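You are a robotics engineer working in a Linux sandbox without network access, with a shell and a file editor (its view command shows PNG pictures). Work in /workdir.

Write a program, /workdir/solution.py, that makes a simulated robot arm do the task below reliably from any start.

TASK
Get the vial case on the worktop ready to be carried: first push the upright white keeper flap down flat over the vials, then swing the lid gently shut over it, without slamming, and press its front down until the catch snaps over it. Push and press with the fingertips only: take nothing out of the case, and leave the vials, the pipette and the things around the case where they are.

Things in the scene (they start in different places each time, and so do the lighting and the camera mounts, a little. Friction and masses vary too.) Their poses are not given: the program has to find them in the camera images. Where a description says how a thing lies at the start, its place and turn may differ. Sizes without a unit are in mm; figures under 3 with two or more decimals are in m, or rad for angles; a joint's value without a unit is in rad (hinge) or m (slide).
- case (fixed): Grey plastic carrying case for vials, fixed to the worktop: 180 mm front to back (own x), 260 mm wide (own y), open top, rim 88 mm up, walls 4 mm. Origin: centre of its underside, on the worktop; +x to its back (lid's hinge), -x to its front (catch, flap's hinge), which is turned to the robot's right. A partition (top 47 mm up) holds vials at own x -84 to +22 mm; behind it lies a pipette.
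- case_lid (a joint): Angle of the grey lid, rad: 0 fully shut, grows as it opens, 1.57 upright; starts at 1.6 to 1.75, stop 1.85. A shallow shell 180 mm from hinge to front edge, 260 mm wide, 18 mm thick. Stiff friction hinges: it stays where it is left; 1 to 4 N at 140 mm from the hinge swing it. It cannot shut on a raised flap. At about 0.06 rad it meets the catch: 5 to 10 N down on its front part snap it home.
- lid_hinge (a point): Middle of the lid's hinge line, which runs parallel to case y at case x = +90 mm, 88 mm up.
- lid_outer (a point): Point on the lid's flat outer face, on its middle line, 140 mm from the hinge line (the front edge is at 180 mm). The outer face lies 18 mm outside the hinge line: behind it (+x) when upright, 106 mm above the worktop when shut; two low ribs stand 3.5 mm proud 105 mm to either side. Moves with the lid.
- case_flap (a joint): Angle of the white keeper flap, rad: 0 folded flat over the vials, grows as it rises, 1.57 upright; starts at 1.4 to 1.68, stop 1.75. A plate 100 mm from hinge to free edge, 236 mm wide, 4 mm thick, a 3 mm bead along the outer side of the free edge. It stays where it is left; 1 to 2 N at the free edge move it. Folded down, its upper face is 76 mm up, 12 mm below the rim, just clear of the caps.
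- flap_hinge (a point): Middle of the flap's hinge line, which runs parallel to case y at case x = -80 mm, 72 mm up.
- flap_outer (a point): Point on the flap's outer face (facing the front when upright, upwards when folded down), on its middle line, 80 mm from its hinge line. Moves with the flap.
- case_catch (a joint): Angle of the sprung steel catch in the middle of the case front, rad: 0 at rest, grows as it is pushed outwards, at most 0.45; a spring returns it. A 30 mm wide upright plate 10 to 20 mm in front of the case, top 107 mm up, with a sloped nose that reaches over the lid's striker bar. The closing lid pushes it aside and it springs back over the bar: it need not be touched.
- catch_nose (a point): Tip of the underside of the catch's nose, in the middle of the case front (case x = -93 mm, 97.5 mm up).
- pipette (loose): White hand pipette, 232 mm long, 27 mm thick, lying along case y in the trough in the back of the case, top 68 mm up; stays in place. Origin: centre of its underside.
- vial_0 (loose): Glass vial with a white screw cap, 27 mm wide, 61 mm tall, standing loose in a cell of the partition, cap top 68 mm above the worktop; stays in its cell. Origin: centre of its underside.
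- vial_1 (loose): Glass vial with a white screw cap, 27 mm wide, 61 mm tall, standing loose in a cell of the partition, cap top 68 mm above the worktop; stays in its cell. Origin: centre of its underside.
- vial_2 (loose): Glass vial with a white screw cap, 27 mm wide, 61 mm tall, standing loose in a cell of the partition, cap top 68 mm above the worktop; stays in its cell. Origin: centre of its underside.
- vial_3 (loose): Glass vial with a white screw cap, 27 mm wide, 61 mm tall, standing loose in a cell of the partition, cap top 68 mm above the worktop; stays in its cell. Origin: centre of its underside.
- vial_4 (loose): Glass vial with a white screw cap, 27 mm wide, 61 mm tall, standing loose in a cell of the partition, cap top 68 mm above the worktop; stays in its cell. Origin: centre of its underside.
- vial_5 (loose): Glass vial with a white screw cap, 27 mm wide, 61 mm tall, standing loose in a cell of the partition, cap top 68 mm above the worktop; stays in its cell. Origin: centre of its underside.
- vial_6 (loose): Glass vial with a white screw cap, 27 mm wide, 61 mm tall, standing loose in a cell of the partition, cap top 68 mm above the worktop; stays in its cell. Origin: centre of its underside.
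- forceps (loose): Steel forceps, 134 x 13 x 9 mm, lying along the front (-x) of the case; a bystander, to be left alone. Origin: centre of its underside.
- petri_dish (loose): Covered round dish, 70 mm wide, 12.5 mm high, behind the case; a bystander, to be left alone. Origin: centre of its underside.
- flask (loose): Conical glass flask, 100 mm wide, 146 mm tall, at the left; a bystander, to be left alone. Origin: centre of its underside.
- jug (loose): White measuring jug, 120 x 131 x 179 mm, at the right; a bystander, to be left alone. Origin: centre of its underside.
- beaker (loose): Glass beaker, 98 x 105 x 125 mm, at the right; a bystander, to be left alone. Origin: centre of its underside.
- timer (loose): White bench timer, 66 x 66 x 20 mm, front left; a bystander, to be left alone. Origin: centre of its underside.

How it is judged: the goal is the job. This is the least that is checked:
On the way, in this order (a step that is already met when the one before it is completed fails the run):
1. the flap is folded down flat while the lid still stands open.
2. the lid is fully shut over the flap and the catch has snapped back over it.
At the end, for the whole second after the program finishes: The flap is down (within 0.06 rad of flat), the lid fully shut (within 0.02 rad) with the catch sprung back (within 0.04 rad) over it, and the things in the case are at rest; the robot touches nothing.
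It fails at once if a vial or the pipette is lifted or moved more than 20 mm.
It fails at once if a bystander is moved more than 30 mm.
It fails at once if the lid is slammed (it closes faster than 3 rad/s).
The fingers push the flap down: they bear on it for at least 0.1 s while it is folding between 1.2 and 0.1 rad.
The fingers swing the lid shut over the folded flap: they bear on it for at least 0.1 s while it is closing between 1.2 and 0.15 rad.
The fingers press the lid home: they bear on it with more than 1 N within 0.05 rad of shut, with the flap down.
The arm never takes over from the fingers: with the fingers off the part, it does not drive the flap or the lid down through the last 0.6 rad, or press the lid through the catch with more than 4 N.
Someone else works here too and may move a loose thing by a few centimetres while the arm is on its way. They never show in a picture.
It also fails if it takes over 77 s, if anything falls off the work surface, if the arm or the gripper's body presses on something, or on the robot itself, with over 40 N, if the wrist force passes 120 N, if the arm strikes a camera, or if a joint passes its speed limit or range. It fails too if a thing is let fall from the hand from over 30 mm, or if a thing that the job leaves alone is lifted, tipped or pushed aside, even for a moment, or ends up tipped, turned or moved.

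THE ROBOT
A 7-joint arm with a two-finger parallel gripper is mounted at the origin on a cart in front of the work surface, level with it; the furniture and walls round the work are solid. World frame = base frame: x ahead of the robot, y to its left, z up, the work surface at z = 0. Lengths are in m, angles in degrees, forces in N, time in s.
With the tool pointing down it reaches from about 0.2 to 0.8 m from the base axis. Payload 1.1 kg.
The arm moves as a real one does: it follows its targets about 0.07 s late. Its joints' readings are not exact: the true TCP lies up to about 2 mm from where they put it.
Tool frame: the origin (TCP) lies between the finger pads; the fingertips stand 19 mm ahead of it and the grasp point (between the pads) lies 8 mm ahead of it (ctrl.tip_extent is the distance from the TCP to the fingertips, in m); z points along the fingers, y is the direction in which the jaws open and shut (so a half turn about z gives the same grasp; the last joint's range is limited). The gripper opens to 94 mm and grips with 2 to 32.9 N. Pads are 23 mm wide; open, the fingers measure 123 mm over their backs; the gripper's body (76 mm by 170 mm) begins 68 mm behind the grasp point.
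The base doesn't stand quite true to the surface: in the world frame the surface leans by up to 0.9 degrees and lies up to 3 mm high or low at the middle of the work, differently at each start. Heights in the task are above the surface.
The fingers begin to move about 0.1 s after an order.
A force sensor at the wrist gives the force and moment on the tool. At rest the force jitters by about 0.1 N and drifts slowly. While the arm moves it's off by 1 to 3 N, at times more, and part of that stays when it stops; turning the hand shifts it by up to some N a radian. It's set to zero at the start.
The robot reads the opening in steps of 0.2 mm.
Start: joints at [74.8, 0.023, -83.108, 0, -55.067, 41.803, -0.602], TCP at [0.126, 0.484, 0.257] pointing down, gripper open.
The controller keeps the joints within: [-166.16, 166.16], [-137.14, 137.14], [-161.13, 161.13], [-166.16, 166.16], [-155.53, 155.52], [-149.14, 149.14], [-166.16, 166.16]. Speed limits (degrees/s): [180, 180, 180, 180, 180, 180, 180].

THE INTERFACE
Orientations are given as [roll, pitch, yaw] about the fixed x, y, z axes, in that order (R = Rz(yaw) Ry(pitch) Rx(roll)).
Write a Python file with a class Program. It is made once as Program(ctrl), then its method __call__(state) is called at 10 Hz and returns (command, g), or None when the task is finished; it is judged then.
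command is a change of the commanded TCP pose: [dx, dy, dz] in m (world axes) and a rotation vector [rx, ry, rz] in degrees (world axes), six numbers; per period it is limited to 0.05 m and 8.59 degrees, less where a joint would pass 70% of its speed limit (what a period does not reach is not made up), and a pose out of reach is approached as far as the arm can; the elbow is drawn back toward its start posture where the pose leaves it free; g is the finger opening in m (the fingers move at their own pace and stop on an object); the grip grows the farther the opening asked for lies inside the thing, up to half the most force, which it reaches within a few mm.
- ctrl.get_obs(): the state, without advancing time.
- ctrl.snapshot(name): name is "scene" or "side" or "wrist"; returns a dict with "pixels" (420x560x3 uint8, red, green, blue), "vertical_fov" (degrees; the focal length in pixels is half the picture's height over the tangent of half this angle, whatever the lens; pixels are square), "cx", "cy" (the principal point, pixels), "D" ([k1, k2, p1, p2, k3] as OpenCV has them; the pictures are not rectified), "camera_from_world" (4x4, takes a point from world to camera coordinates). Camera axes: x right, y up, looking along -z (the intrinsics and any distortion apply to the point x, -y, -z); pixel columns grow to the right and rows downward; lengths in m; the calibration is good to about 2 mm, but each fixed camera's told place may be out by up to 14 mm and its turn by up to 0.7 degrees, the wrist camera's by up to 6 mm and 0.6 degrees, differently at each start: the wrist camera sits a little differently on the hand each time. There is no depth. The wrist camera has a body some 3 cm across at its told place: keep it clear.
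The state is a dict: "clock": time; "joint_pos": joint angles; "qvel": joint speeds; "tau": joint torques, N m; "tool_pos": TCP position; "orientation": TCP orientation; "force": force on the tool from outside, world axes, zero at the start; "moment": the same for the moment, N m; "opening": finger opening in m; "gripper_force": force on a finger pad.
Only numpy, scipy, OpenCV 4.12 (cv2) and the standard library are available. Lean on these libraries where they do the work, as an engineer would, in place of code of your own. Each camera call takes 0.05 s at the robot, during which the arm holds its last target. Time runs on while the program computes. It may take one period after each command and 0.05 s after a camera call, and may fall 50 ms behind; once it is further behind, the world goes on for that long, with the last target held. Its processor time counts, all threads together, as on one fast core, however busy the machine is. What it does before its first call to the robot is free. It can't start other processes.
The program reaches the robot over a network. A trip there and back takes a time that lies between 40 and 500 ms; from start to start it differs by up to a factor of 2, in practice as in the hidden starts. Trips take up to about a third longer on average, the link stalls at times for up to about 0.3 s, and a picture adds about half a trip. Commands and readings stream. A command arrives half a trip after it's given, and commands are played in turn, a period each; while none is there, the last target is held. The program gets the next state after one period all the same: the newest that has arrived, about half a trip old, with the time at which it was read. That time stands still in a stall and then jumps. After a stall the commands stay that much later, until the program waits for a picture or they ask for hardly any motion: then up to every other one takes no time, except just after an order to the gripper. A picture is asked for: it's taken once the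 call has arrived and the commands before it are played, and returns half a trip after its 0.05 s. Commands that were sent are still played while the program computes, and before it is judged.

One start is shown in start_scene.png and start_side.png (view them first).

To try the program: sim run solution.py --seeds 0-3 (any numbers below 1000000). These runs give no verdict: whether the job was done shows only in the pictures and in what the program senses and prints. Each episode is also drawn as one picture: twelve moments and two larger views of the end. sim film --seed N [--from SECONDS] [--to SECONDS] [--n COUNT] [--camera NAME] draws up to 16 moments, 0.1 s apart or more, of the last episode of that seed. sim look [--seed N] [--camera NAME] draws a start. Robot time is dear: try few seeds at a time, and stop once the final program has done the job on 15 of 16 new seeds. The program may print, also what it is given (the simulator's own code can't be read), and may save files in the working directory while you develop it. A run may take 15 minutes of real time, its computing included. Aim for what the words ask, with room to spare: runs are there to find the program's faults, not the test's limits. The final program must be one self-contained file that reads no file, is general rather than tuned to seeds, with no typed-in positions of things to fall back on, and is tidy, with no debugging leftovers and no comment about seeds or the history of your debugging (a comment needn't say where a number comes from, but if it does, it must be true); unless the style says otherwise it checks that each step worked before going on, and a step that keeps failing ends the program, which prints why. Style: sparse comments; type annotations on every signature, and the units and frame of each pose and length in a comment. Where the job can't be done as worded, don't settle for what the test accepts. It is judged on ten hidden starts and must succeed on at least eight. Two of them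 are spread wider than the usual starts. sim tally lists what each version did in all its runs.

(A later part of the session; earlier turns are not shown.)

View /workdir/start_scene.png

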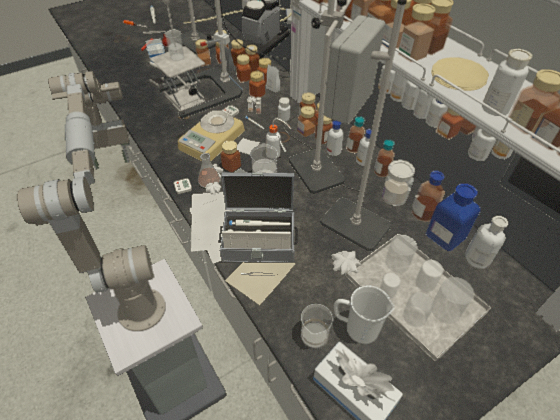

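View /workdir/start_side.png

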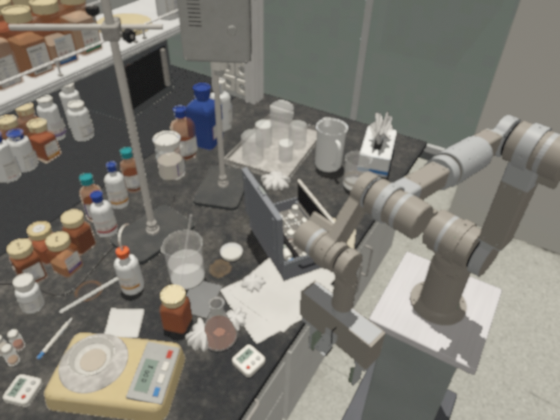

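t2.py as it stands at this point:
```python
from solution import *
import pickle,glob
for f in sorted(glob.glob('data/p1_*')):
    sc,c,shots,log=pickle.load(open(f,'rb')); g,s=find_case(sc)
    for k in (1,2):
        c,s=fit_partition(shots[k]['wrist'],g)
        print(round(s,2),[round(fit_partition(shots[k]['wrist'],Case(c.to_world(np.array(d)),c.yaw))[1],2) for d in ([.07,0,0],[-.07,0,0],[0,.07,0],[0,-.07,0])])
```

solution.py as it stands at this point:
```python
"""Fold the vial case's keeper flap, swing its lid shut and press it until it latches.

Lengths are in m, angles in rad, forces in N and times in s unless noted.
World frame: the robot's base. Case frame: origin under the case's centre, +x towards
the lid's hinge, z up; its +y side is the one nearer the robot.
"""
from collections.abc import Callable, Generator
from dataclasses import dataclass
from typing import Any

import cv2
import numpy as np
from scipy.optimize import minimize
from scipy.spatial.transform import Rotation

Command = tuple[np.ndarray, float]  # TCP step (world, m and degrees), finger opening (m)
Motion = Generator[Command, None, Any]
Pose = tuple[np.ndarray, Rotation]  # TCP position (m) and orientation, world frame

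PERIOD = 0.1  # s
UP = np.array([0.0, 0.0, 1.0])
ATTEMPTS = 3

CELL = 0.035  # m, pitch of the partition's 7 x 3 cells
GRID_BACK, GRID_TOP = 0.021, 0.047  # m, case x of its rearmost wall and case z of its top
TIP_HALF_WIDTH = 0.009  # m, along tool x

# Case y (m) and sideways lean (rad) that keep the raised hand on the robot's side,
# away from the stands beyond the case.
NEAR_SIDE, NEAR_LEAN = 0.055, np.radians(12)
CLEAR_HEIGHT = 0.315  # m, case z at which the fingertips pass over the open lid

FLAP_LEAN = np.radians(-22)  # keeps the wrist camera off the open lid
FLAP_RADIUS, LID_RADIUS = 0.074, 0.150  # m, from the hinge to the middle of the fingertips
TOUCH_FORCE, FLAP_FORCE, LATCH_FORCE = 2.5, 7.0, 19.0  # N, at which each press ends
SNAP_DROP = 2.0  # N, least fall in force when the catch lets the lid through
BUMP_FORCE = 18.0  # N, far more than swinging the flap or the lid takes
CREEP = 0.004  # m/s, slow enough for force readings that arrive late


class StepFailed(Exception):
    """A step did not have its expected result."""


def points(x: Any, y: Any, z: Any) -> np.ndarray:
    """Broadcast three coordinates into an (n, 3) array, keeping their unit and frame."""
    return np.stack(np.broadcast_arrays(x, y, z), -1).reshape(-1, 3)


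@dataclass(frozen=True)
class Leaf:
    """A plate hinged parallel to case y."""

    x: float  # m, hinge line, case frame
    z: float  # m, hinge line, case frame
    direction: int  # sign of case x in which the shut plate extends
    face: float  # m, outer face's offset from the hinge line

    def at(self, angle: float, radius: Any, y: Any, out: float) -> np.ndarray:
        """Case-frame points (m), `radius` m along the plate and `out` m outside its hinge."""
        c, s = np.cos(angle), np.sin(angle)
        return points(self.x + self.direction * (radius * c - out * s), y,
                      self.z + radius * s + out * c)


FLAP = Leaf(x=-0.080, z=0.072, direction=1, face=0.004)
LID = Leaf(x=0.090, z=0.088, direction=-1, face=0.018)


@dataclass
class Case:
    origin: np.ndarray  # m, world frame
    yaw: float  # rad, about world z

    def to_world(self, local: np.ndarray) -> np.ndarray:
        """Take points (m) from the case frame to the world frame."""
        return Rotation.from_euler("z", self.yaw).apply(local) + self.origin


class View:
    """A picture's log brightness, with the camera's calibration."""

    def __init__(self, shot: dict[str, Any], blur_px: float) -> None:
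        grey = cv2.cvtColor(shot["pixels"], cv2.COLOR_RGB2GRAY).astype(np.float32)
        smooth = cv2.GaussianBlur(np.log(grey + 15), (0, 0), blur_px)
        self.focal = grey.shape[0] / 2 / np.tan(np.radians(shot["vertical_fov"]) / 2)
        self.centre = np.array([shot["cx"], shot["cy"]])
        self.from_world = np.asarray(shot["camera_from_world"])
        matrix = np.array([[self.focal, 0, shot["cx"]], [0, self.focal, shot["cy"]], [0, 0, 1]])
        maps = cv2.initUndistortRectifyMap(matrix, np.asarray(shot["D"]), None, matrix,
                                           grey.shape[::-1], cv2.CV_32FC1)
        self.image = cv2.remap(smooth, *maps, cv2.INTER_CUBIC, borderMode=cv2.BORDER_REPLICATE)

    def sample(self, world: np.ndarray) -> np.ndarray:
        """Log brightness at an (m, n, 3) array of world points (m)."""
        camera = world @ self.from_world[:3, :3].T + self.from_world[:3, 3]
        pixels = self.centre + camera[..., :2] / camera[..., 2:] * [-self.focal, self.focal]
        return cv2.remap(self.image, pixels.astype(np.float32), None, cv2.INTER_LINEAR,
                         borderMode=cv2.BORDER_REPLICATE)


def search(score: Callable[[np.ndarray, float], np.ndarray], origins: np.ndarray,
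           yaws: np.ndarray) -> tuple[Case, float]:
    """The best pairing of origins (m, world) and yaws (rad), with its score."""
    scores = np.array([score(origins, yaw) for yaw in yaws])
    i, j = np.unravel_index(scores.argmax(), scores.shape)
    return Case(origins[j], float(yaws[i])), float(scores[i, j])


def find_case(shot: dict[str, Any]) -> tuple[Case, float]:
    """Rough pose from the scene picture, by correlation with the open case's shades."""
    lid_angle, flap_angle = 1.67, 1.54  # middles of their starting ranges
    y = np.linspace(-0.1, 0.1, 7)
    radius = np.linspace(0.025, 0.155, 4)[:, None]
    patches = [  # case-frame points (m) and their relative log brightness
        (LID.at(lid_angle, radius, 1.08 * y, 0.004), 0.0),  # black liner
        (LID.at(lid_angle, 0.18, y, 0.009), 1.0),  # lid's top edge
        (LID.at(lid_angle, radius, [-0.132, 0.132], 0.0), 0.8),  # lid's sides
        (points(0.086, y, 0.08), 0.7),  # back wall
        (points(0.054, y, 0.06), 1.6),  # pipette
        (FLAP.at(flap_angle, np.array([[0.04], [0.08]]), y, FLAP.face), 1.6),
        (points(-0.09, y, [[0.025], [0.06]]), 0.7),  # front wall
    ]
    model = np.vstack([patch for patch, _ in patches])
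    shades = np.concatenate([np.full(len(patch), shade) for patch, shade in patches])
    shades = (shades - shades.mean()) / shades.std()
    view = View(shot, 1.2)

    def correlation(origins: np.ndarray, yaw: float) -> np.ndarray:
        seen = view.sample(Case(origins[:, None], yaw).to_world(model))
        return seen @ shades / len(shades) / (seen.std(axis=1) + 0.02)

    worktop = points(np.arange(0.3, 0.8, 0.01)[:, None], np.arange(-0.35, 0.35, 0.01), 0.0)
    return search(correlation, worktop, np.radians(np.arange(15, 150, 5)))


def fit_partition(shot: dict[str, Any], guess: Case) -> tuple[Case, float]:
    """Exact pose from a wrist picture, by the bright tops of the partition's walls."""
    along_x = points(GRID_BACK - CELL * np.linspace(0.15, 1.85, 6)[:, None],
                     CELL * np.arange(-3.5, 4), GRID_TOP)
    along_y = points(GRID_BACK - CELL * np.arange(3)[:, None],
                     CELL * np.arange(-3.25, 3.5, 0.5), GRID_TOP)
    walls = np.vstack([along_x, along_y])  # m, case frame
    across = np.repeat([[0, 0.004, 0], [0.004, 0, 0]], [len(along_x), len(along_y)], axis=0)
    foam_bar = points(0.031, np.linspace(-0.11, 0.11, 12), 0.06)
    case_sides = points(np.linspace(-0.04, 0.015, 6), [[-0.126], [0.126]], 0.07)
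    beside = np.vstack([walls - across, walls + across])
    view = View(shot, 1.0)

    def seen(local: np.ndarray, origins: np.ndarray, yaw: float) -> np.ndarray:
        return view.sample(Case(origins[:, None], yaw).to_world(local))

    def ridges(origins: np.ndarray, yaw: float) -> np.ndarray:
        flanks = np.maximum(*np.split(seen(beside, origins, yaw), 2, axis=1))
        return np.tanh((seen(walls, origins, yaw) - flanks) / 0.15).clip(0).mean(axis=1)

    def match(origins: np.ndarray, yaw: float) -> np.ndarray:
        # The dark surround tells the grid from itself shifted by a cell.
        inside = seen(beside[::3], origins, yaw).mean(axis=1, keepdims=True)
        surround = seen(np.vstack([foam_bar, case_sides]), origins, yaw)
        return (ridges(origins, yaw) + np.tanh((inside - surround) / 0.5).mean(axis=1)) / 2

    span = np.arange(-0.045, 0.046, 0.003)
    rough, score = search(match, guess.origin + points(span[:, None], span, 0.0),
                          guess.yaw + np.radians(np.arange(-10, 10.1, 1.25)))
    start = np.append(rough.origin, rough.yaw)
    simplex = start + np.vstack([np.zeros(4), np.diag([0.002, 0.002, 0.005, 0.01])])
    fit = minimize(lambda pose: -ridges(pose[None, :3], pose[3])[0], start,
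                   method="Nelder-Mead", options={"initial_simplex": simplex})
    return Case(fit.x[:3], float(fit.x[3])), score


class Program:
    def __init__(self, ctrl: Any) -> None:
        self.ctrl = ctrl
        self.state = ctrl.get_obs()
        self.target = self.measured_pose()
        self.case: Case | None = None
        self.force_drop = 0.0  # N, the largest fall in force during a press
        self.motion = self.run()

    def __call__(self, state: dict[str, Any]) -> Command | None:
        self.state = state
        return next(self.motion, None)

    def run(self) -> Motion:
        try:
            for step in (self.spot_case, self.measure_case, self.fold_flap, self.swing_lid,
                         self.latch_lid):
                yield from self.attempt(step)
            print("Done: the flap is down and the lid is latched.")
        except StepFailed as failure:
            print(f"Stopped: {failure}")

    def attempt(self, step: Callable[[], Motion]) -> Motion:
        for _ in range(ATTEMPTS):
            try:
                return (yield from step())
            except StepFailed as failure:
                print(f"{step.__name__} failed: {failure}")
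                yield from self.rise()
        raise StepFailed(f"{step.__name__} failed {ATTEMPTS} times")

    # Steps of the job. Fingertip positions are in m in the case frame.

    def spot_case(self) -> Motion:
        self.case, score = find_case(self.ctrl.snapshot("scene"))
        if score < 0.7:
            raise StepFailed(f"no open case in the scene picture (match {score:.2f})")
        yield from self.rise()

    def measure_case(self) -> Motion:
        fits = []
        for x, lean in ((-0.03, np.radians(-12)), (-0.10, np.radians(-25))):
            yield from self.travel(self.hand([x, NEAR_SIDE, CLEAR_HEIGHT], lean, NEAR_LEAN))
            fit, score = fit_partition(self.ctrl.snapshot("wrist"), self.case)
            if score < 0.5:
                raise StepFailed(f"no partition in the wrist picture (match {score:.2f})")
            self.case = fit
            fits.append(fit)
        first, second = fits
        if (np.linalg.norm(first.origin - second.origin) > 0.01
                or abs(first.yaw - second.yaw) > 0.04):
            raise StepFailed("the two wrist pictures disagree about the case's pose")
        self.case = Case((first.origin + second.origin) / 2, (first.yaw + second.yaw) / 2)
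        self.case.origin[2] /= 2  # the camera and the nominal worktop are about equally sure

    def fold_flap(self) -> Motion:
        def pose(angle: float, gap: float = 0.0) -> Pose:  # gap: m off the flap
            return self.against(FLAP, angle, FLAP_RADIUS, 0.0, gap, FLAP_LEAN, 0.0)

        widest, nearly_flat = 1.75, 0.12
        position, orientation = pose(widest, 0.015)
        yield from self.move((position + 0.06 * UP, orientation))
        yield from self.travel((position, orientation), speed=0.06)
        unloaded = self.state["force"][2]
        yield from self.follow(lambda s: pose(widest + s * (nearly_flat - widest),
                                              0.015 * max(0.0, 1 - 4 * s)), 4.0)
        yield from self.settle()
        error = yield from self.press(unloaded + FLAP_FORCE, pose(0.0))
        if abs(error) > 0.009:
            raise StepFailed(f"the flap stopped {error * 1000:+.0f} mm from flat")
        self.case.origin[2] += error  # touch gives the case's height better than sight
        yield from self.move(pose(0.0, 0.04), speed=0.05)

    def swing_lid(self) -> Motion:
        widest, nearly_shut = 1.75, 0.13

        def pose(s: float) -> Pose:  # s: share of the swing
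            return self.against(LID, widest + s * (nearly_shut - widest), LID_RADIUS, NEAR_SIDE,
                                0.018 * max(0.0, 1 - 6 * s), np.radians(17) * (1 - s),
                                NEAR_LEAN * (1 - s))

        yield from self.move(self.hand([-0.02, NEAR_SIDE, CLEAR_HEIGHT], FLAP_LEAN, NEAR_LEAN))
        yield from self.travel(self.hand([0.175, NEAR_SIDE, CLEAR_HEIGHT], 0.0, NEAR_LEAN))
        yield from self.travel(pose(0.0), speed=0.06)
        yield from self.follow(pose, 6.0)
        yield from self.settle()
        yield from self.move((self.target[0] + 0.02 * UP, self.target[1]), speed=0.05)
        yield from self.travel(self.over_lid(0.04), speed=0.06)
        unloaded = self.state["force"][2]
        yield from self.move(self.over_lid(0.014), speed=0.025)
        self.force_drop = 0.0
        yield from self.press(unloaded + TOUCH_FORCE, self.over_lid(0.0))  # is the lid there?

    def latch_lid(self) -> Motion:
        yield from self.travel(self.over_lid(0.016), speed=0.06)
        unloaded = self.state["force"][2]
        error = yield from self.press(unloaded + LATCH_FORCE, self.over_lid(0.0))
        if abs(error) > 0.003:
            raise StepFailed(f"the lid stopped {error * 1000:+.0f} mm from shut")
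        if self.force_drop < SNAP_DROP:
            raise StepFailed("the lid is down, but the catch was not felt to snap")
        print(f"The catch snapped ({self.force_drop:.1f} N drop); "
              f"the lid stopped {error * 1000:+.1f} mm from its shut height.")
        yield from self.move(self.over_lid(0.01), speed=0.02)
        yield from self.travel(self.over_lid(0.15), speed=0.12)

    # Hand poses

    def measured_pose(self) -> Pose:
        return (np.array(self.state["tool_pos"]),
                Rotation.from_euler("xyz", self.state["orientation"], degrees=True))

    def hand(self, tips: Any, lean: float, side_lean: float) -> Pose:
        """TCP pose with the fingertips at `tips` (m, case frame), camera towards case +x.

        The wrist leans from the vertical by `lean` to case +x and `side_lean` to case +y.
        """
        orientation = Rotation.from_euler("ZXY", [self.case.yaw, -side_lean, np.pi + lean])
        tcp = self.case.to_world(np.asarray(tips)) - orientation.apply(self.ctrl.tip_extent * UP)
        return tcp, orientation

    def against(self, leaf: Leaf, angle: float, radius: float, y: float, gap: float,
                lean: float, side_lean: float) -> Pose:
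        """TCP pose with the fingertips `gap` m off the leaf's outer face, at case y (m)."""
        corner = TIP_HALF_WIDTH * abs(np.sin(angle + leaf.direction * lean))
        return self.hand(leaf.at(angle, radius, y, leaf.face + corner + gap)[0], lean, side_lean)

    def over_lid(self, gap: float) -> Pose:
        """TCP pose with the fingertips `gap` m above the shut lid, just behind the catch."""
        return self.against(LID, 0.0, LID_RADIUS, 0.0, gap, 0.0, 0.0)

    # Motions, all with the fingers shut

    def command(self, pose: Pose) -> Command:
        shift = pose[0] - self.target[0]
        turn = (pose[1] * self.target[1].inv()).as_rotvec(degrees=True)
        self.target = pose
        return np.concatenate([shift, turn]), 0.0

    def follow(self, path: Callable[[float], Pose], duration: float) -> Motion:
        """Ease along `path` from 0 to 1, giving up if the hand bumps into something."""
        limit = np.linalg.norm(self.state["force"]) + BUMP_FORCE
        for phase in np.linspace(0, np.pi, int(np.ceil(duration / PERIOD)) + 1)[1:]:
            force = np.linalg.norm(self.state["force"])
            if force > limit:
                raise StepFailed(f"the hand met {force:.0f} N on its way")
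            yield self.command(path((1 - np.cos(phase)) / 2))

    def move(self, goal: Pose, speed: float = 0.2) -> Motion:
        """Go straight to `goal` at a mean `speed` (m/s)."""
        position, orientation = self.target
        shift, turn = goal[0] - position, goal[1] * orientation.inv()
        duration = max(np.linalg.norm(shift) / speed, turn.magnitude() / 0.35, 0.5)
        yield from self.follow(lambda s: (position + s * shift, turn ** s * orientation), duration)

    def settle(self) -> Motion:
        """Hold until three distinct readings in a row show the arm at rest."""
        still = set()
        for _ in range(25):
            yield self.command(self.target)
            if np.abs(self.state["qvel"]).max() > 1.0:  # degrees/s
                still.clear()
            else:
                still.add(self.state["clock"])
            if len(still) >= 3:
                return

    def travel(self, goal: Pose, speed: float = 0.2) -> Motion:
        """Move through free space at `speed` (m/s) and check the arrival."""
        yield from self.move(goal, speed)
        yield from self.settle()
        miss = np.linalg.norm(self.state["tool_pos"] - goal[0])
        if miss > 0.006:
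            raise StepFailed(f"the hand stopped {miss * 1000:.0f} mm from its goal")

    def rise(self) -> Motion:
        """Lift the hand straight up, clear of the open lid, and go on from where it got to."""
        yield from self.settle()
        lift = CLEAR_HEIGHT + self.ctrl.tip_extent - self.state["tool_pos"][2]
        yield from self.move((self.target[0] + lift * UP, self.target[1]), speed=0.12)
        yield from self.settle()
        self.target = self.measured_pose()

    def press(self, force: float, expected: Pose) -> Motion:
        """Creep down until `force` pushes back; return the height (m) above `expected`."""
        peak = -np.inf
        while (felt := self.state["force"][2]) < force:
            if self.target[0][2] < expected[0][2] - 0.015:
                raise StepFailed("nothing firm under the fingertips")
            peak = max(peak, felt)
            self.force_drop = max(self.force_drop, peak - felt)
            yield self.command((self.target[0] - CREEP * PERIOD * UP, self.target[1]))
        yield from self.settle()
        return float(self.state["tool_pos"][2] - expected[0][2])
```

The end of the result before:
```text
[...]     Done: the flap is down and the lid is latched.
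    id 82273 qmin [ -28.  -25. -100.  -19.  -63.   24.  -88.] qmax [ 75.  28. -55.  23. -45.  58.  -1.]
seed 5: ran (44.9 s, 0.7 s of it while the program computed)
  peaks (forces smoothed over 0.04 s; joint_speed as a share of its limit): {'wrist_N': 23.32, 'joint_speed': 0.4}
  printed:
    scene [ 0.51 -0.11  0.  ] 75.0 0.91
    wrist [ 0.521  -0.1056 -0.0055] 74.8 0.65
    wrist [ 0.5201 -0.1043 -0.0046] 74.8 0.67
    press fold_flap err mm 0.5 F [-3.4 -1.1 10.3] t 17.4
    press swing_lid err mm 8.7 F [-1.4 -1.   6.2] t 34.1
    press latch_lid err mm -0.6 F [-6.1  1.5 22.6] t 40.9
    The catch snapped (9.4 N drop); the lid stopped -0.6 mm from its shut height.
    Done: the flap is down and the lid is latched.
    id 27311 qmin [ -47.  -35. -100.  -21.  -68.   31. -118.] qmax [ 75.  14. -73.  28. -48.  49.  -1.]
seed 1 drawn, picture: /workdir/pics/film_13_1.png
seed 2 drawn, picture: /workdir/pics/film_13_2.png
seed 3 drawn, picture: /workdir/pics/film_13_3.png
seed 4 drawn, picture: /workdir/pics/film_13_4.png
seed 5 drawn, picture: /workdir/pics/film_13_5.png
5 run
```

```bash
cd /workdir; python3 -c "
import cv2,numpy as np,pickle
I=[cv2.imread(f'pics/film_13_{i}.png')[675:] for i in range(1,6)]
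A=np.hstack([cv2.resize(i[:,:600],(360,272)) for i in I]); B=np.hstack([cv2.resize(i[195:285,275:395],(360,270),interpolation=cv2.INTER_CUBIC) for i in I])
C=np.hstack([cv2.resize(i[150:300,800:1000],(360,270),interpolation=cv2.INTER_CUBIC) for i in I])
S=[pickle.load(open(f'data/r_{k}.pkl','rb'))[0] for k in (36093,36822,30979,82273,27311)]
D=[np.hstack([cv2.resize(s[j][1]['pixels'][...,::-1],(360,270)) for s in S]) for j in (1,2)]
cv2.imwrite('m.png',np.vstack([A,B,C]+D))"
cat > t2.py <<'E'
from solution import *
import pickle,glob
for f in sorted(glob.glob('data/r_*')):
    sh,log,(o,yaw)=pickle.load(open(f,'rb')); c=Case(o*[1,1,0],yaw)
    for k in (1,2):
        print(round(fit_partition(sh[k][1],Case(c.origin+[.0015,.0015,0],yaw+.01))[1],2),[round(fit_partition(sh[k][1],Case(c.to_world(np.array(d)),c.yaw))[1],2) for d in ([.072,0,0],[-.072,0,0],[0,.072,0],[0,-.072,0])])
    L=[l for l in log if l['tag'] in('swing_lid','latch_lid')]; t=np.array([l['clock'] for l in L]); t,i=np.unique(t,return_index=True)
    P=Rotation.from_euler('z',-yaw).apply(np.array([l['tool_pos']+Rotation.from_euler('xyz',l['orientation'],degrees=True).apply([0,0,.019]) for l in L])[i]-o)
    F=np.array([np.linalg.norm(l['force']) for l in L])[i]; k=P[:,0].argmax(); a=np.arctan2(P[:,2]-.088,.09-P[:,0])
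    print('  max closing rate',(-np.diff(a)/np.diff(t))[k:].max().round(2),'max F above 125mm',F[P[:,2]>.125].max().round(1))
E
python3 t2.py
```

View /workdir/m.png

```text
0.64 [0.58, 0.24, 0.48, 0.47]
0.66 [0.59, 0.23, 0.46, 0.44]
  max closing rate 0.47 max F above 125mm 3.5
0.69 [0.57, 0.28, 0.39, 0.52]
0.76 [0.57, 0.44, 0.54, 0.56]
  max closing rate 0.44 max F above 125mm 4.0
0.67 [0.52, 0.42, 0.43, 0.55]
0.69 [0.47, 0.42, 0.42, 0.53]
  max closing rate 0.44 max F above 125mm 4.0
0.65 [0.46, 0.48, 0.5, 0.56]
0.65 [0.42, 0.46, 0.49, 0.56]
  max closing rate 0.48 max F above 125mm 3.8
0.68 [0.56, 0.46, 0.56, 0.6]
0.72 [0.55, 0.46, 0.55, 0.54]
  max closing rate 0.46 max F above 125mm 4.5
0.64 [0.53, 0.3, 0.5, 0.5]
0.67 [0.58, 0.36, 0.45, 0.52]
  max closing rate 0.45 max F above 125mm 4.8
```

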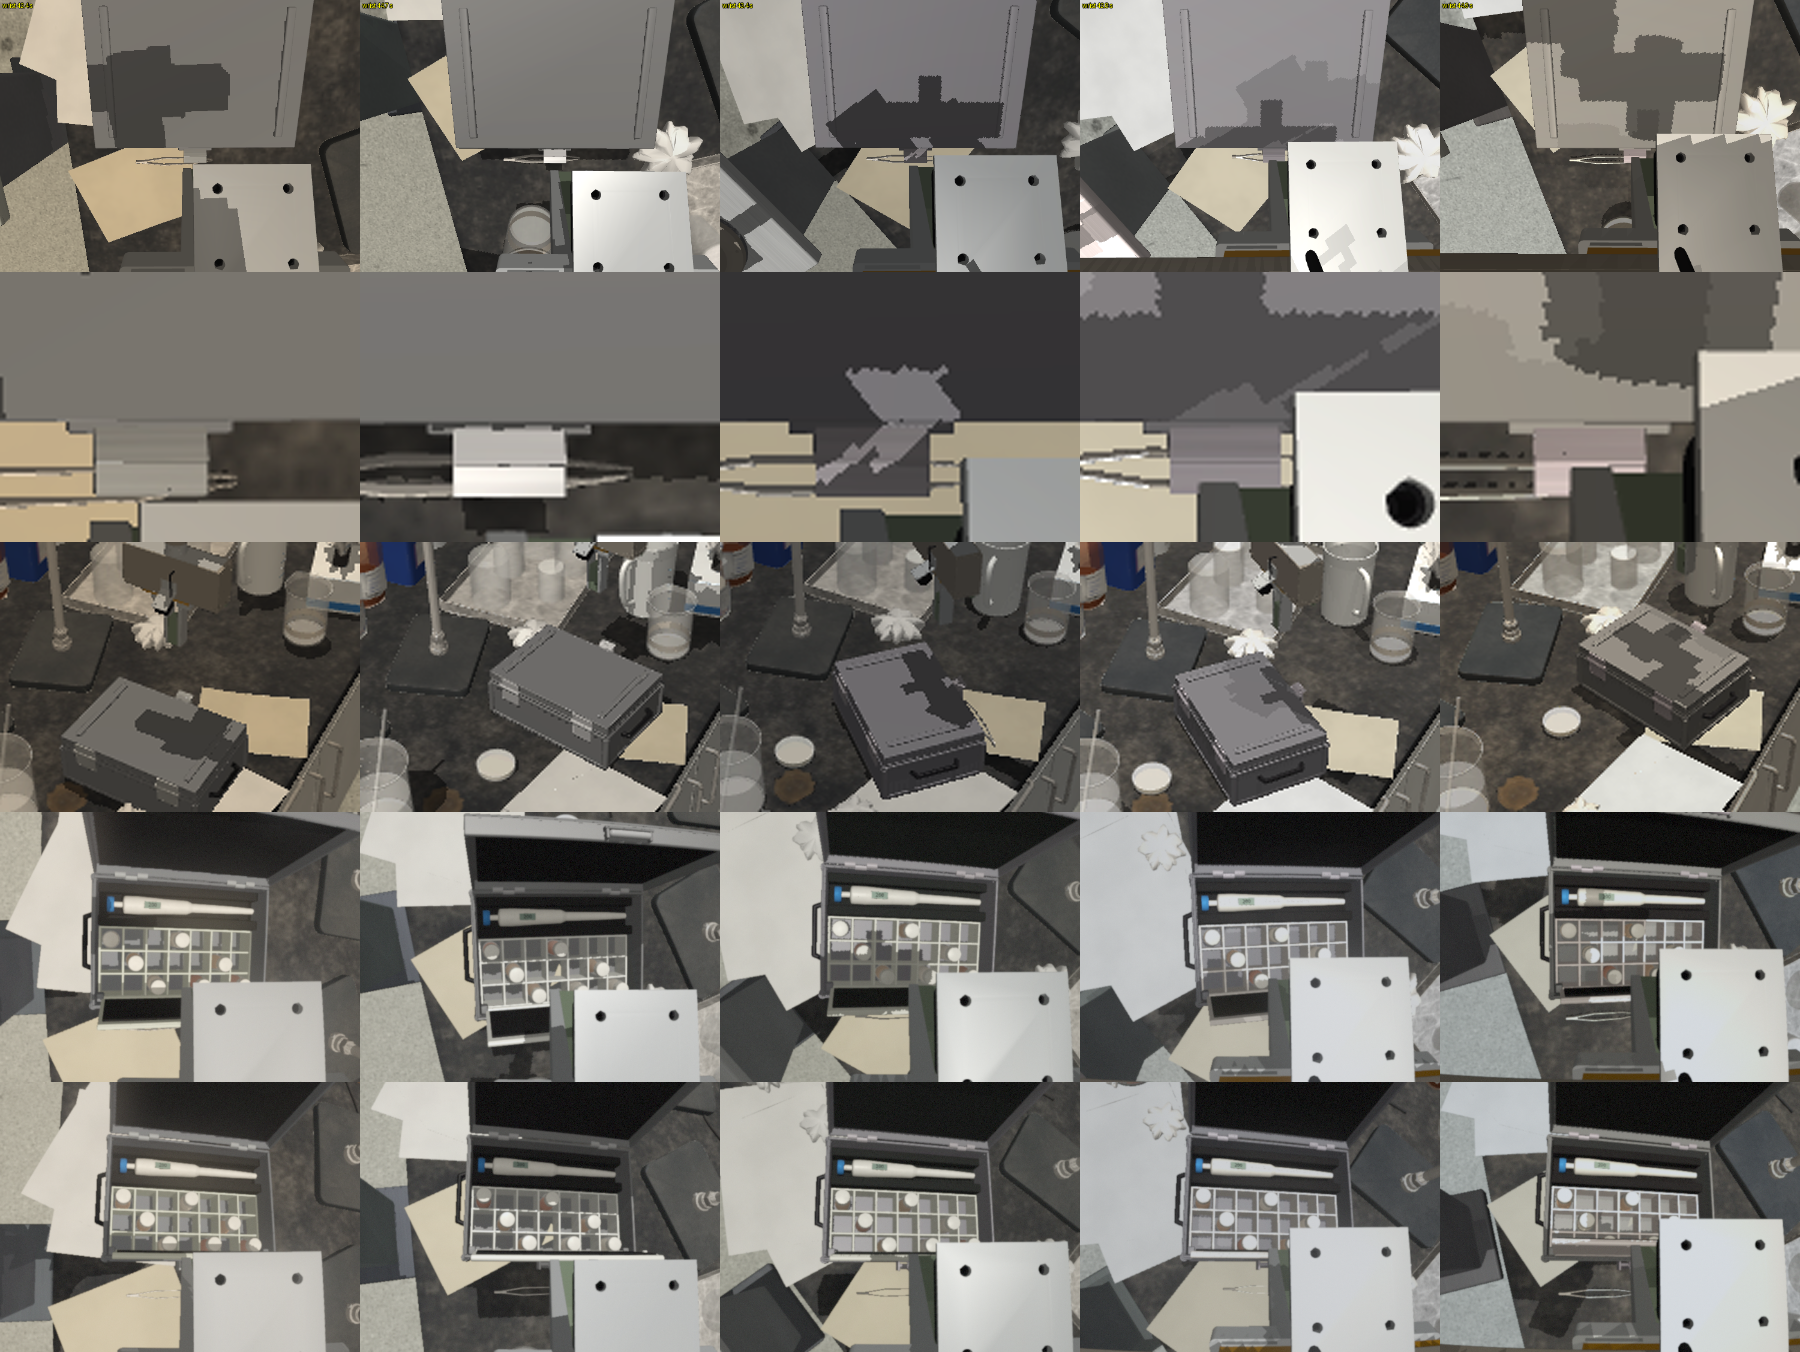

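```bash
cd /workdir; python3 - <<'E'
s=open('solution.py').read()
def rep(a,b):
    global s
    assert s.count(a)==1,a
    s=s.replace(a,b)
rep("rough, score = search(match, guess.origin + points(span[:, None], span, 0.0),\n                          guess","rough, _ = search(match, guess.origin + points(span[:, None], span, 0.0),\n                      guess")
rep("    return Case(fit.x[:3], float(fit.x[3])), score\n","""    cells = CELL * np.arange(-1, 2)
    shifted = Case(fit.x[:3], fit.x[3]).to_world(points(cells[:, None], cells, 0.0))
    return search(match, shifted, fit.x[3:])
""")
rep("((-0.03, np.radians(-12)), (-0.10, np.radians(-25)))","((-0.05, np.radians(-6)), (-0.11, np.radians(-18)))")
rep("if score < 0.5:","if score < 0.55:")
rep('"""Exact pose from','"""Fine pose from')
rep("""    walls = np.vstack([along_x, along_y])  # m, case frame
""","""    walls = np.vstack([along_x, along_y])
""")
rep("    along_x = points(","    # Model points, in m in the case frame.\n    along_x = points(")
rep("    worktop = points(","    # Candidate origins: the worktop within reach, in m in the world frame.\n    worktop = points(")
rep("span = np.arange(-0.045, 0.046, 0.003)\n","span = np.arange(-0.045, 0.046, 0.003)  # m, world x and y about the guess\n")
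rep("    # Hand poses\n","    # Hand poses (TCP, m, world frame)\n")
open('solution.py','w').write(s)
E
python3 - <<'E'
import sys; sys.path.insert(0,'/workdir')
from solution import *
import pickle,glob
for f in sorted(glob.glob('/workdir/data/r_*')):
    sh,log,(o,yaw)=pickle.load(open(f,'rb')); g,_=find_case(sh[0][1])
    print([((c.origin-o).round(3).tolist(),round(s,2)) for c,s in (fit_partition(sh[k][1],g) for k in (1,2))])
E
sed -n '160,400p' solution.py; sim run solution.py --seeds 100-103
```

```text
[([0.0, -0.001, -0.004], 0.74), ([-0.0, 0.001, -0.003], 0.74)]
[([0.001, 0.0, 0.001], 0.78), ([-0.001, -0.0, 0.001], 0.8)]
[([0.0, -0.001, -0.005], 0.76), ([-0.0, 0.001, -0.007], 0.74)]
[([-0.0, -0.001, -0.003], 0.76), ([0.0, 0.001, -0.006], 0.81)]
[([0.0, -0.0, -0.002], 0.83), ([0.0, 0.001, -0.006], 0.81)]
[([-0.0, -0.001, -0.006], 0.69), ([0.0, 0.001, -0.007], 0.76)]
        # The dark surround tells the grid from itself shifted by a cell.
        inside = seen(beside[::3], origins, yaw).mean(axis=1, keepdims=True)
        surround = seen(np.vstack([foam_bar, case_sides]), origins, yaw)
        return (ridges(origins, yaw) + np.tanh((inside - surround) / 0.5).mean(axis=1)) / 2

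    span = np.arange(-0.045, 0.046, 0.003)  # m, world x and y about the guess
    rough, _ = search(match, guess.origin + points(span[:, None], span, 0.0),
                      guess.yaw + np.radians(np.arange(-10, 10.1, 1.25)))
    start = np.append(rough.origin, rough.yaw)
    simplex = start + np.vstack([np.zeros(4), np.diag([0.002, 0.002, 0.005, 0.01])])
    fit = minimize(lambda pose: -ridges(pose[None, :3], pose[3])[0], start,
                   method="Nelder-Mead", options={"initial_simplex": simplex})
    cells = CELL * np.arange(-1, 2)
    shifted = Case(fit.x[:3], fit.x[3]).to_world(points(cells[:, None], cells, 0.0))
    return search(match, shifted, fit.x[3:])


class Program:
    def __init__(self, ctrl: Any) -> None:
        self.ctrl = ctrl
        self.state = ctrl.get_obs()
        self.target = self.measured_pose()
        self.case: Case | None = None
        self.force_drop = 0.0  # N, the largest fall in force during a press
        self.motion = self.run()

    def __call__(self, state: dict[str, Any]) -> Command | None:
        self.state = state
        return next(self.motion, None)

    def run(self) -> Motion:
        try:
            for step in (self.spot_case, self.measure_case, self.fold_flap, self.swing_lid,
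                         self.latch_lid):
                yield from self.attempt(step)
            print("Done: the flap is down and the lid is latched.")
        except StepFailed as failure:
            print(f"Stopped: {failure}")

    def attempt(self, step: Callable[[], Motion]) -> Motion:
        for _ in range(ATTEMPTS):
            try:
                return (yield from step())
            except StepFailed as failure:
                print(f"{step.__name__} failed: {failure}")
                yield from self.rise()
        raise StepFailed(f"{step.__name__} failed {ATTEMPTS} times")

    # Steps of the job. Fingertip positions are in m in the case frame.

    def spot_case(self) -> Motion:
        self.case, score = find_case(self.ctrl.snapshot("scene"))
        if score < 0.7:
            raise StepFailed(f"no open case in the scene picture (match {score:.2f})")
        yield from self.rise()

    def measure_case(self) -> Motion:
        fits = []
        for x, lean in ((-0.05, np.radians(-6)), (-0.11, np.radians(-18))):
            yield from self.travel(self.hand([x, NEAR_SIDE, CLEAR_HEIGHT], lean, NEAR_LEAN))
            fit, score = fit_partition(self.ctrl.snapshot("wrist"), self.case)
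            if score < 0.55:
                raise StepFailed(f"no partition in the wrist picture (match {score:.2f})")
            self.case = fit
            fits.append(fit)
        first, second = fits
        if (np.linalg.norm(first.origin - second.origin) > 0.01
                or abs(first.yaw - second.yaw) > 0.04):
            raise StepFailed("the two wrist pictures disagree about the case's pose")
        self.case = Case((first.origin + second.origin) / 2, (first.yaw + second.yaw) / 2)
        self.case.origin[2] /= 2  # the camera and the nominal worktop are about equally sure

    def fold_flap(self) -> Motion:
        def pose(angle: float, gap: float = 0.0) -> Pose:  # gap: m off the flap
            return self.against(FLAP, angle, FLAP_RADIUS, 0.0, gap, FLAP_LEAN, 0.0)

        widest, nearly_flat = 1.75, 0.12
        position, orientation = pose(widest, 0.015)
        yield from self.move((position + 0.06 * UP, orientation))
        yield from self.travel((position, orientation), speed=0.06)
        unloaded = self.state["force"][2]
        yield from self.follow(lambda s: pose(widest + s * (nearly_flat - widest),
                                              0.015 * max(0.0, 1 - 4 * s)), 4.0)
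        yield from self.settle()
        error = yield from self.press(unloaded + FLAP_FORCE, pose(0.0))
        if abs(error) > 0.009:
            raise StepFailed(f"the flap stopped {error * 1000:+.0f} mm from flat")
        self.case.origin[2] += error  # touch gives the case's height better than sight
        yield from self.move(pose(0.0, 0.04), speed=0.05)

    def swing_lid(self) -> Motion:
        widest, nearly_shut = 1.75, 0.13

        def pose(s: float) -> Pose:  # s: share of the swing
            return self.against(LID, widest + s * (nearly_shut - widest), LID_RADIUS, NEAR_SIDE,
                                0.018 * max(0.0, 1 - 6 * s), np.radians(17) * (1 - s),
                                NEAR_LEAN * (1 - s))

        yield from self.move(self.hand([-0.02, NEAR_SIDE, CLEAR_HEIGHT], FLAP_LEAN, NEAR_LEAN))
        yield from self.travel(self.hand([0.175, NEAR_SIDE, CLEAR_HEIGHT], 0.0, NEAR_LEAN))
        yield from self.travel(pose(0.0), speed=0.06)
        yield from self.follow(pose, 6.0)
        yield from self.settle()
        yield from self.move((self.target[0] + 0.02 * UP, self.target[1]), speed=0.05)
        yield from self.travel(self.over_lid(0.04), speed=0.06)
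        unloaded = self.state["force"][2]
        yield from self.move(self.over_lid(0.014), speed=0.025)
        self.force_drop = 0.0
        yield from self.press(unloaded + TOUCH_FORCE, self.over_lid(0.0))  # is the lid there?

    def latch_lid(self) -> Motion:
        yield from self.travel(self.over_lid(0.016), speed=0.06)
        unloaded = self.state["force"][2]
        error = yield from self.press(unloaded + LATCH_FORCE, self.over_lid(0.0))
        if abs(error) > 0.003:
            raise StepFailed(f"the lid stopped {error * 1000:+.0f} mm from shut")
        if self.force_drop < SNAP_DROP:
            raise StepFailed("the lid is down, but the catch was not felt to snap")
        print(f"The catch snapped ({self.force_drop:.1f} N drop); "
              f"the lid stopped {error * 1000:+.1f} mm from its shut height.")
        yield from self.move(self.over_lid(0.01), speed=0.02)
        yield from self.travel(self.over_lid(0.15), speed=0.12)

    # Hand poses (TCP, m, world frame)

    def measured_pose(self) -> Pose:
        return (np.array(self.state["tool_pos"]),
                Rotation.from_euler("xyz", self.state["orientation"], degrees=True))

    def hand(self, tips: Any, lean: float, side_lean: float) -> Pose:
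        """TCP pose with the fingertips at `tips` (m, case frame), camera towards case +x.

        The wrist leans from the vertical by `lean` to case +x and `side_lean` to case +y.
        """
        orientation = Rotation.from_euler("ZXY", [self.case.yaw, -side_lean, np.pi + lean])
        tcp = self.case.to_world(np.asarray(tips)) - orientation.apply(self.ctrl.tip_extent * UP)
        return tcp, orientation

    def against(self, leaf: Leaf, angle: float, radius: float, y: float, gap: float,
                lean: float, side_lean: float) -> Pose:
        """TCP pose with the fingertips `gap` m off the leaf's outer face, at case y (m)."""
        corner = TIP_HALF_WIDTH * abs(np.sin(angle + leaf.direction * lean))
        return self.hand(leaf.at(angle, radius, y, leaf.face + corner + gap)[0], lean, side_lean)

    def over_lid(self, gap: float) -> Pose:
        """TCP pose with the fingertips `gap` m above the shut lid, just behind the catch."""
        return self.against(LID, 0.0, LID_RADIUS, 0.0, gap, 0.0, 0.0)

    # Motions, all with the fingers shut

    def command(self, pose: Pose) -> Command:
        shift = pose[0] - self.target[0]
        turn = (pose[1] * self.target[1].inv()).as_rotvec(degrees=True)
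        self.target = pose
        return np.concatenate([shift, turn]), 0.0

    def follow(self, path: Callable[[float], Pose], duration: float) -> Motion:
        """Ease along `path` from 0 to 1, giving up if the hand bumps into something."""
        limit = np.linalg.norm(self.state["force"]) + BUMP_FORCE
        for phase in np.linspace(0, np.pi, int(np.ceil(duration / PERIOD)) + 1)[1:]:
            force = np.linalg.norm(self.state["force"])
            if force > limit:
                raise StepFailed(f"the hand met {force:.0f} N on its way")
            yield self.command(path((1 - np.cos(phase)) / 2))

    def move(self, goal: Pose, speed: float = 0.2) -> Motion:
        """Go straight to `goal` at a mean `speed` (m/s)."""
        position, orientation = self.target
        shift, turn = goal[0] - position, goal[1] * orientation.inv()
        duration = max(np.linalg.norm(shift) / speed, turn.magnitude() / 0.35, 0.5)
        yield from self.follow(lambda s: (position + s * shift, turn ** s * orientation), duration)

    def settle(self) -> Motion:
        """Hold until three distinct readings in a row show the arm at rest."""
        still = set()
        for _ in range(25):
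            yield self.command(self.target)
            if np.abs(self.state["qvel"]).max() > 1.0:  # degrees/s
                still.clear()
            else:
                still.add(self.state["clock"])
            if len(still) >= 3:
                return

    def travel(self, goal: Pose, speed: float = 0.2) -> Motion:
        """Move through free space at `speed` (m/s) and check the arrival."""
        yield from self.move(goal, speed)
        yield from self.settle()
        miss = np.linalg.norm(self.state["tool_pos"] - goal[0])
        if miss > 0.006:
            raise StepFailed(f"the hand stopped {miss * 1000:.0f} mm from its goal")

    def rise(self) -> Motion:
        """Lift the hand straight up, clear of the open lid, and go on from where it got to."""
        yield from self.settle()
        lift = CLEAR_HEIGHT + self.ctrl.tip_extent - self.state["tool_pos"][2]
        yield from self.move((self.target[0] + lift * UP, self.target[1]), speed=0.12)
        yield from self.settle()
        self.target = self.measured_pose()

    def press(self, force: float, expected: Pose) -> Motion:
        """Creep down until `force` pushes back; return the height (m) above `expected`."""
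        peak = -np.inf
        while (felt := self.state["force"][2]) < force:
            if self.target[0][2] < expected[0][2] - 0.015:
                raise StepFailed("nothing firm under the fingertips")
            peak = max(peak, felt)
            self.force_drop = max(self.force_drop, peak - felt)
            yield self.command((self.target[0] - CREEP * PERIOD * UP, self.target[1]))
        yield from self.settle()
        return float(self.state["tool_pos"][2] - expected[0][2])
seed 100: ran (43.75 s, 0.78 s of it while the program computed)
  peaks (forces smoothed over 0.04 s; joint_speed as a share of its limit): {'wrist_N': 23.24, 'joint_speed': 0.34}
  printed:
    The catch snapped (10.2 N drop); the lid stopped +0.1 mm from its shut height.
    Done: the flap is down and the lid is latched.
seed 101: ran (43.53 s, 0.75 s of it while the program computed)
  peaks (forces smoothed over 0.04 s; joint_speed as a share of its limit): {'wrist_N': 23.26, 'joint_speed': 0.39}
  printed:
    The catch snapped (9.9 N drop); the lid stopped +0.1 mm from its shut height.
    Done: the flap is down and the lid is latched.
seed 102: ran (42.91 s, 0.86 s of it while the program computed)
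  peaks (forces smoothed over 0.04 s; joint_speed as a share of its limit): {'wrist_N': 21.69, 'joint_speed': 0.36}
  printed:
    The catch snapped (11.1 N drop); the lid stopped -0.4 mm from its shut height.
    Done: the flap is down and the lid is latched.
seed 103: ran (45.63 s, 0.82 s of it while the program computed)
  peaks (forces smoothed over 0.04 s; joint_speed as a share of its limit): {'wrist_N': 24.73, 'joint_speed': 0.32}
  printed:
    The catch snapped (10.8 N drop); the lid stopped -0.4 mm from its shut height.
    Done: the flap is down and the lid is latched.
seed 100 drawn, picture: /workdir/pics/film_17_100.png
seed 101 drawn, picture: /workdir/pics/film_17_101.png
seed 102 drawn, picture: /workdir/pics/film_17_102.png
seed 103 drawn, picture: /workdir/pics/film_17_103.png
4 run
```

```bash
cd /workdir; sim run solution.py --seeds 104-115 | grep -v -e drawn -e printed; sim tally; python3 -c "
import cv2,numpy as np,glob
T=[]
for s in range(100,116):
    F=cv2.imread(glob.glob(f'pics/film_*_{s}.png')[0]); i=F[675:]
    a=cv2.resize(F[225+60:225+170,300+90:300+200],(220,220),interpolation=cv2.INTER_CUBIC)
    t=np.hstack([a,cv2.resize(i[190:290,280:380],(220,220),interpolation=cv2.INTER_CUBIC),cv2.resize(i[110:400,750:1040],(220,220))]); cv2.putText(t,str(s),(3,18),0,.6,(0,255,255),2); T.append(t)
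cv2.imwrite('m.png',np.vstack([np.hstack(T[k:k+2]) for k in range(0,16,2)]))"
```

View /workdir/m.png

```text
seed 104: ran (43.66 s, 0.7 s of it while the program computed)
  peaks (forces smoothed over 0.04 s; joint_speed as a share of its limit): {'wrist_N': 22.92, 'joint_speed': 0.31}
    The catch snapped (11.0 N drop); the lid stopped -0.1 mm from its shut height.
    Done: the flap is down and the lid is latched.
seed 105: ran (43.66 s, 0.71 s of it while the program computed)
  peaks (forces smoothed over 0.04 s; joint_speed as a share of its limit): {'wrist_N': 24.61, 'joint_speed': 0.4}
    The catch snapped (9.7 N drop); the lid stopped +0.1 mm from its shut height.
    Done: the flap is down and the lid is latched.
seed 106: ran (43.64 s, 0.76 s of it while the program computed)
  peaks (forces smoothed over 0.04 s; joint_speed as a share of its limit): {'wrist_N': 24.56, 'joint_speed': 0.39}
    The catch snapped (10.6 N drop); the lid stopped -0.5 mm from its shut height.
    Done: the flap is down and the lid is latched.
seed 107: ran (43.98 s, 0.72 s of it while the program computed)
  peaks (forces smoothed over 0.04 s; joint_speed as a share of its limit): {'wrist_N': 24.74, 'joint_speed': 0.42}
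    The catch snapped (10.4 N drop); the lid stopped +0.2 mm from its shut height.
    Done: the flap is down and the lid is latched.
seed 108: ran (43.92 s, 0.83 s of it while the program computed)
  peaks (forces smoothed over 0.04 s; joint_speed as a share of its limit): {'wrist_N': 23.35, 'joint_speed': 0.38}
    The catch snapped (8.7 N drop); the lid stopped -0.5 mm from its shut height.
    Done: the flap is down and the lid is latched.
seed 109: ran (43.98 s, 0.86 s of it while the program computed)
  peaks (forces smoothed over 0.04 s; joint_speed as a share of its limit): {'wrist_N': 23.28, 'joint_speed': 0.34}
    The catch snapped (10.3 N drop); the lid stopped +0.2 mm from its shut height.
    Done: the flap is down and the lid is latched.
seed 110: ran (45.08 s, 0.92 s of it while the program computed)
  peaks (forces smoothed over 0.04 s; joint_speed as a share of its limit): {'wrist_N': 24.22, 'joint_speed': 0.31}
    The catch snapped (9.4 N drop); the lid stopped -0.7 mm from its shut height.
    Done: the flap is down and the lid is latched.
seed 111: ran (44.17 s, 0.74 s of it while the program computed)
  peaks (forces smoothed over 0.04 s; joint_speed as a share of its limit): {'wrist_N': 24.34, 'joint_speed': 0.39}
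    The catch snapped (10.2 N drop); the lid stopped +0.2 mm from its shut height.
    Done: the flap is down and the lid is latched.
seed 112: ran (45.3 s, 0.87 s of it while the program computed)
  peaks (forces smoothed over 0.04 s; joint_speed as a share of its limit): {'wrist_N': 25.49, 'joint_speed': 0.34}
    The catch snapped (10.3 N drop); the lid stopped -0.3 mm from its shut height.
    Done: the flap is down and the lid is latched.
seed 113: ran (46.03 s, 0.85 s of it while the program computed)
  peaks (forces smoothed over 0.04 s; joint_speed as a share of its limit): {'wrist_N': 23.64, 'joint_speed': 0.36}
    The catch snapped (9.7 N drop); the lid stopped -0.2 mm from its shut height.
    Done: the flap is down and the lid is latched.
seed 114: ran (44.23 s, 0.91 s of it while the program computed)
  peaks (forces smoothed over 0.04 s; joint_speed as a share of its limit): {'wrist_N': 23.74, 'joint_speed': 0.41}
    The catch snapped (11.1 N drop); the lid stopped +0.2 mm from its shut height.
    Done: the flap is down and the lid is latched.
seed 115: ran (43.68 s, 0.8 s of it while the program computed)
  peaks (forces smoothed over 0.04 s; joint_speed as a share of its limit): {'wrist_N': 22.73, 'joint_speed': 0.37}
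    The catch snapped (10.8 N drop); the lid stopped +0.2 mm from its shut height.
    Done: the flap is down and the lid is latched.
12 run
version 1, probe0.py: 4 runs, on seeds 0-3; peak wrist force 0 N, highest fall 0 mm, largest shift of a thing to be left alone 0 mm
version 2, probe1.py: 3 runs, on seeds 0-2; peak wrist force 1 N, highest fall 0 mm, largest shift of a thing to be left alone 0 mm
version 3, dbg.py: 1 runs, on seeds 0; peak wrist force 21 N, highest fall 0 mm, largest shift of a thing to be left alone 0 mm
version 4, dbg.py: 5 runs, on seeds 1-5; peak wrist force 26 N, highest fall 0 mm, largest shift of a thing to be left alone 0 mm
version 5, solution.py as it stands: 16 runs, on seeds 100-115; peak wrist force 26 N, highest fall 0 mm, largest shift of a thing to be left alone 0 mm
```

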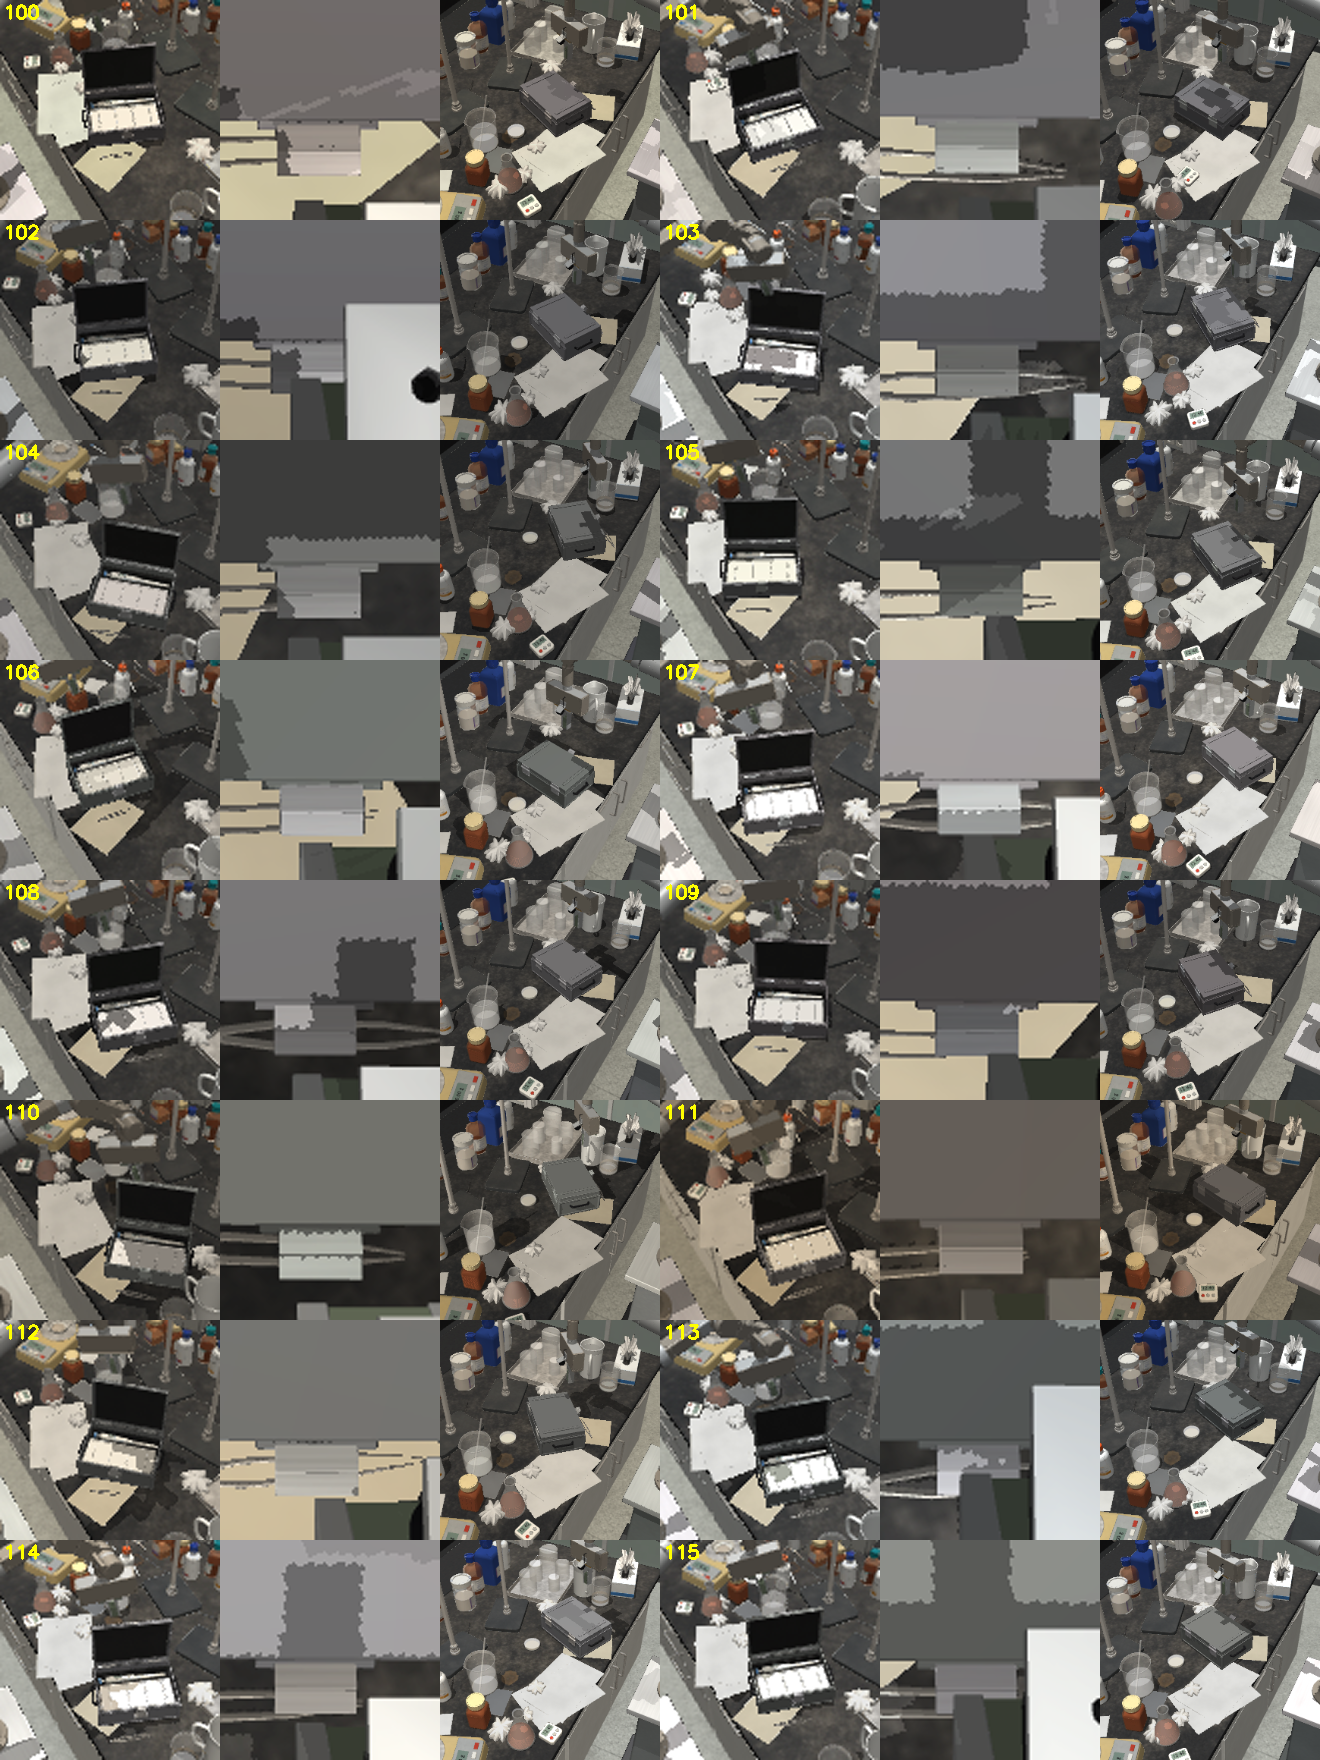

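```bash
cd /workdir; rm -rf data __pycache__ probe0.py probe1.py u.py coarse.py meas.py meas2.py t.py t2.py tr.py dbg.py dbg_tail.py m.png m2.png; ls; sim tally | tail -1
```

```text
pics
solution.py
start_scene.png
start_side.png
version 5, solution.py as it stands: 16 runs, on seeds 100-115; peak wrist force 26 N, highest fall 0 mm, largest shift of a thing to be left alone 0 mm
```

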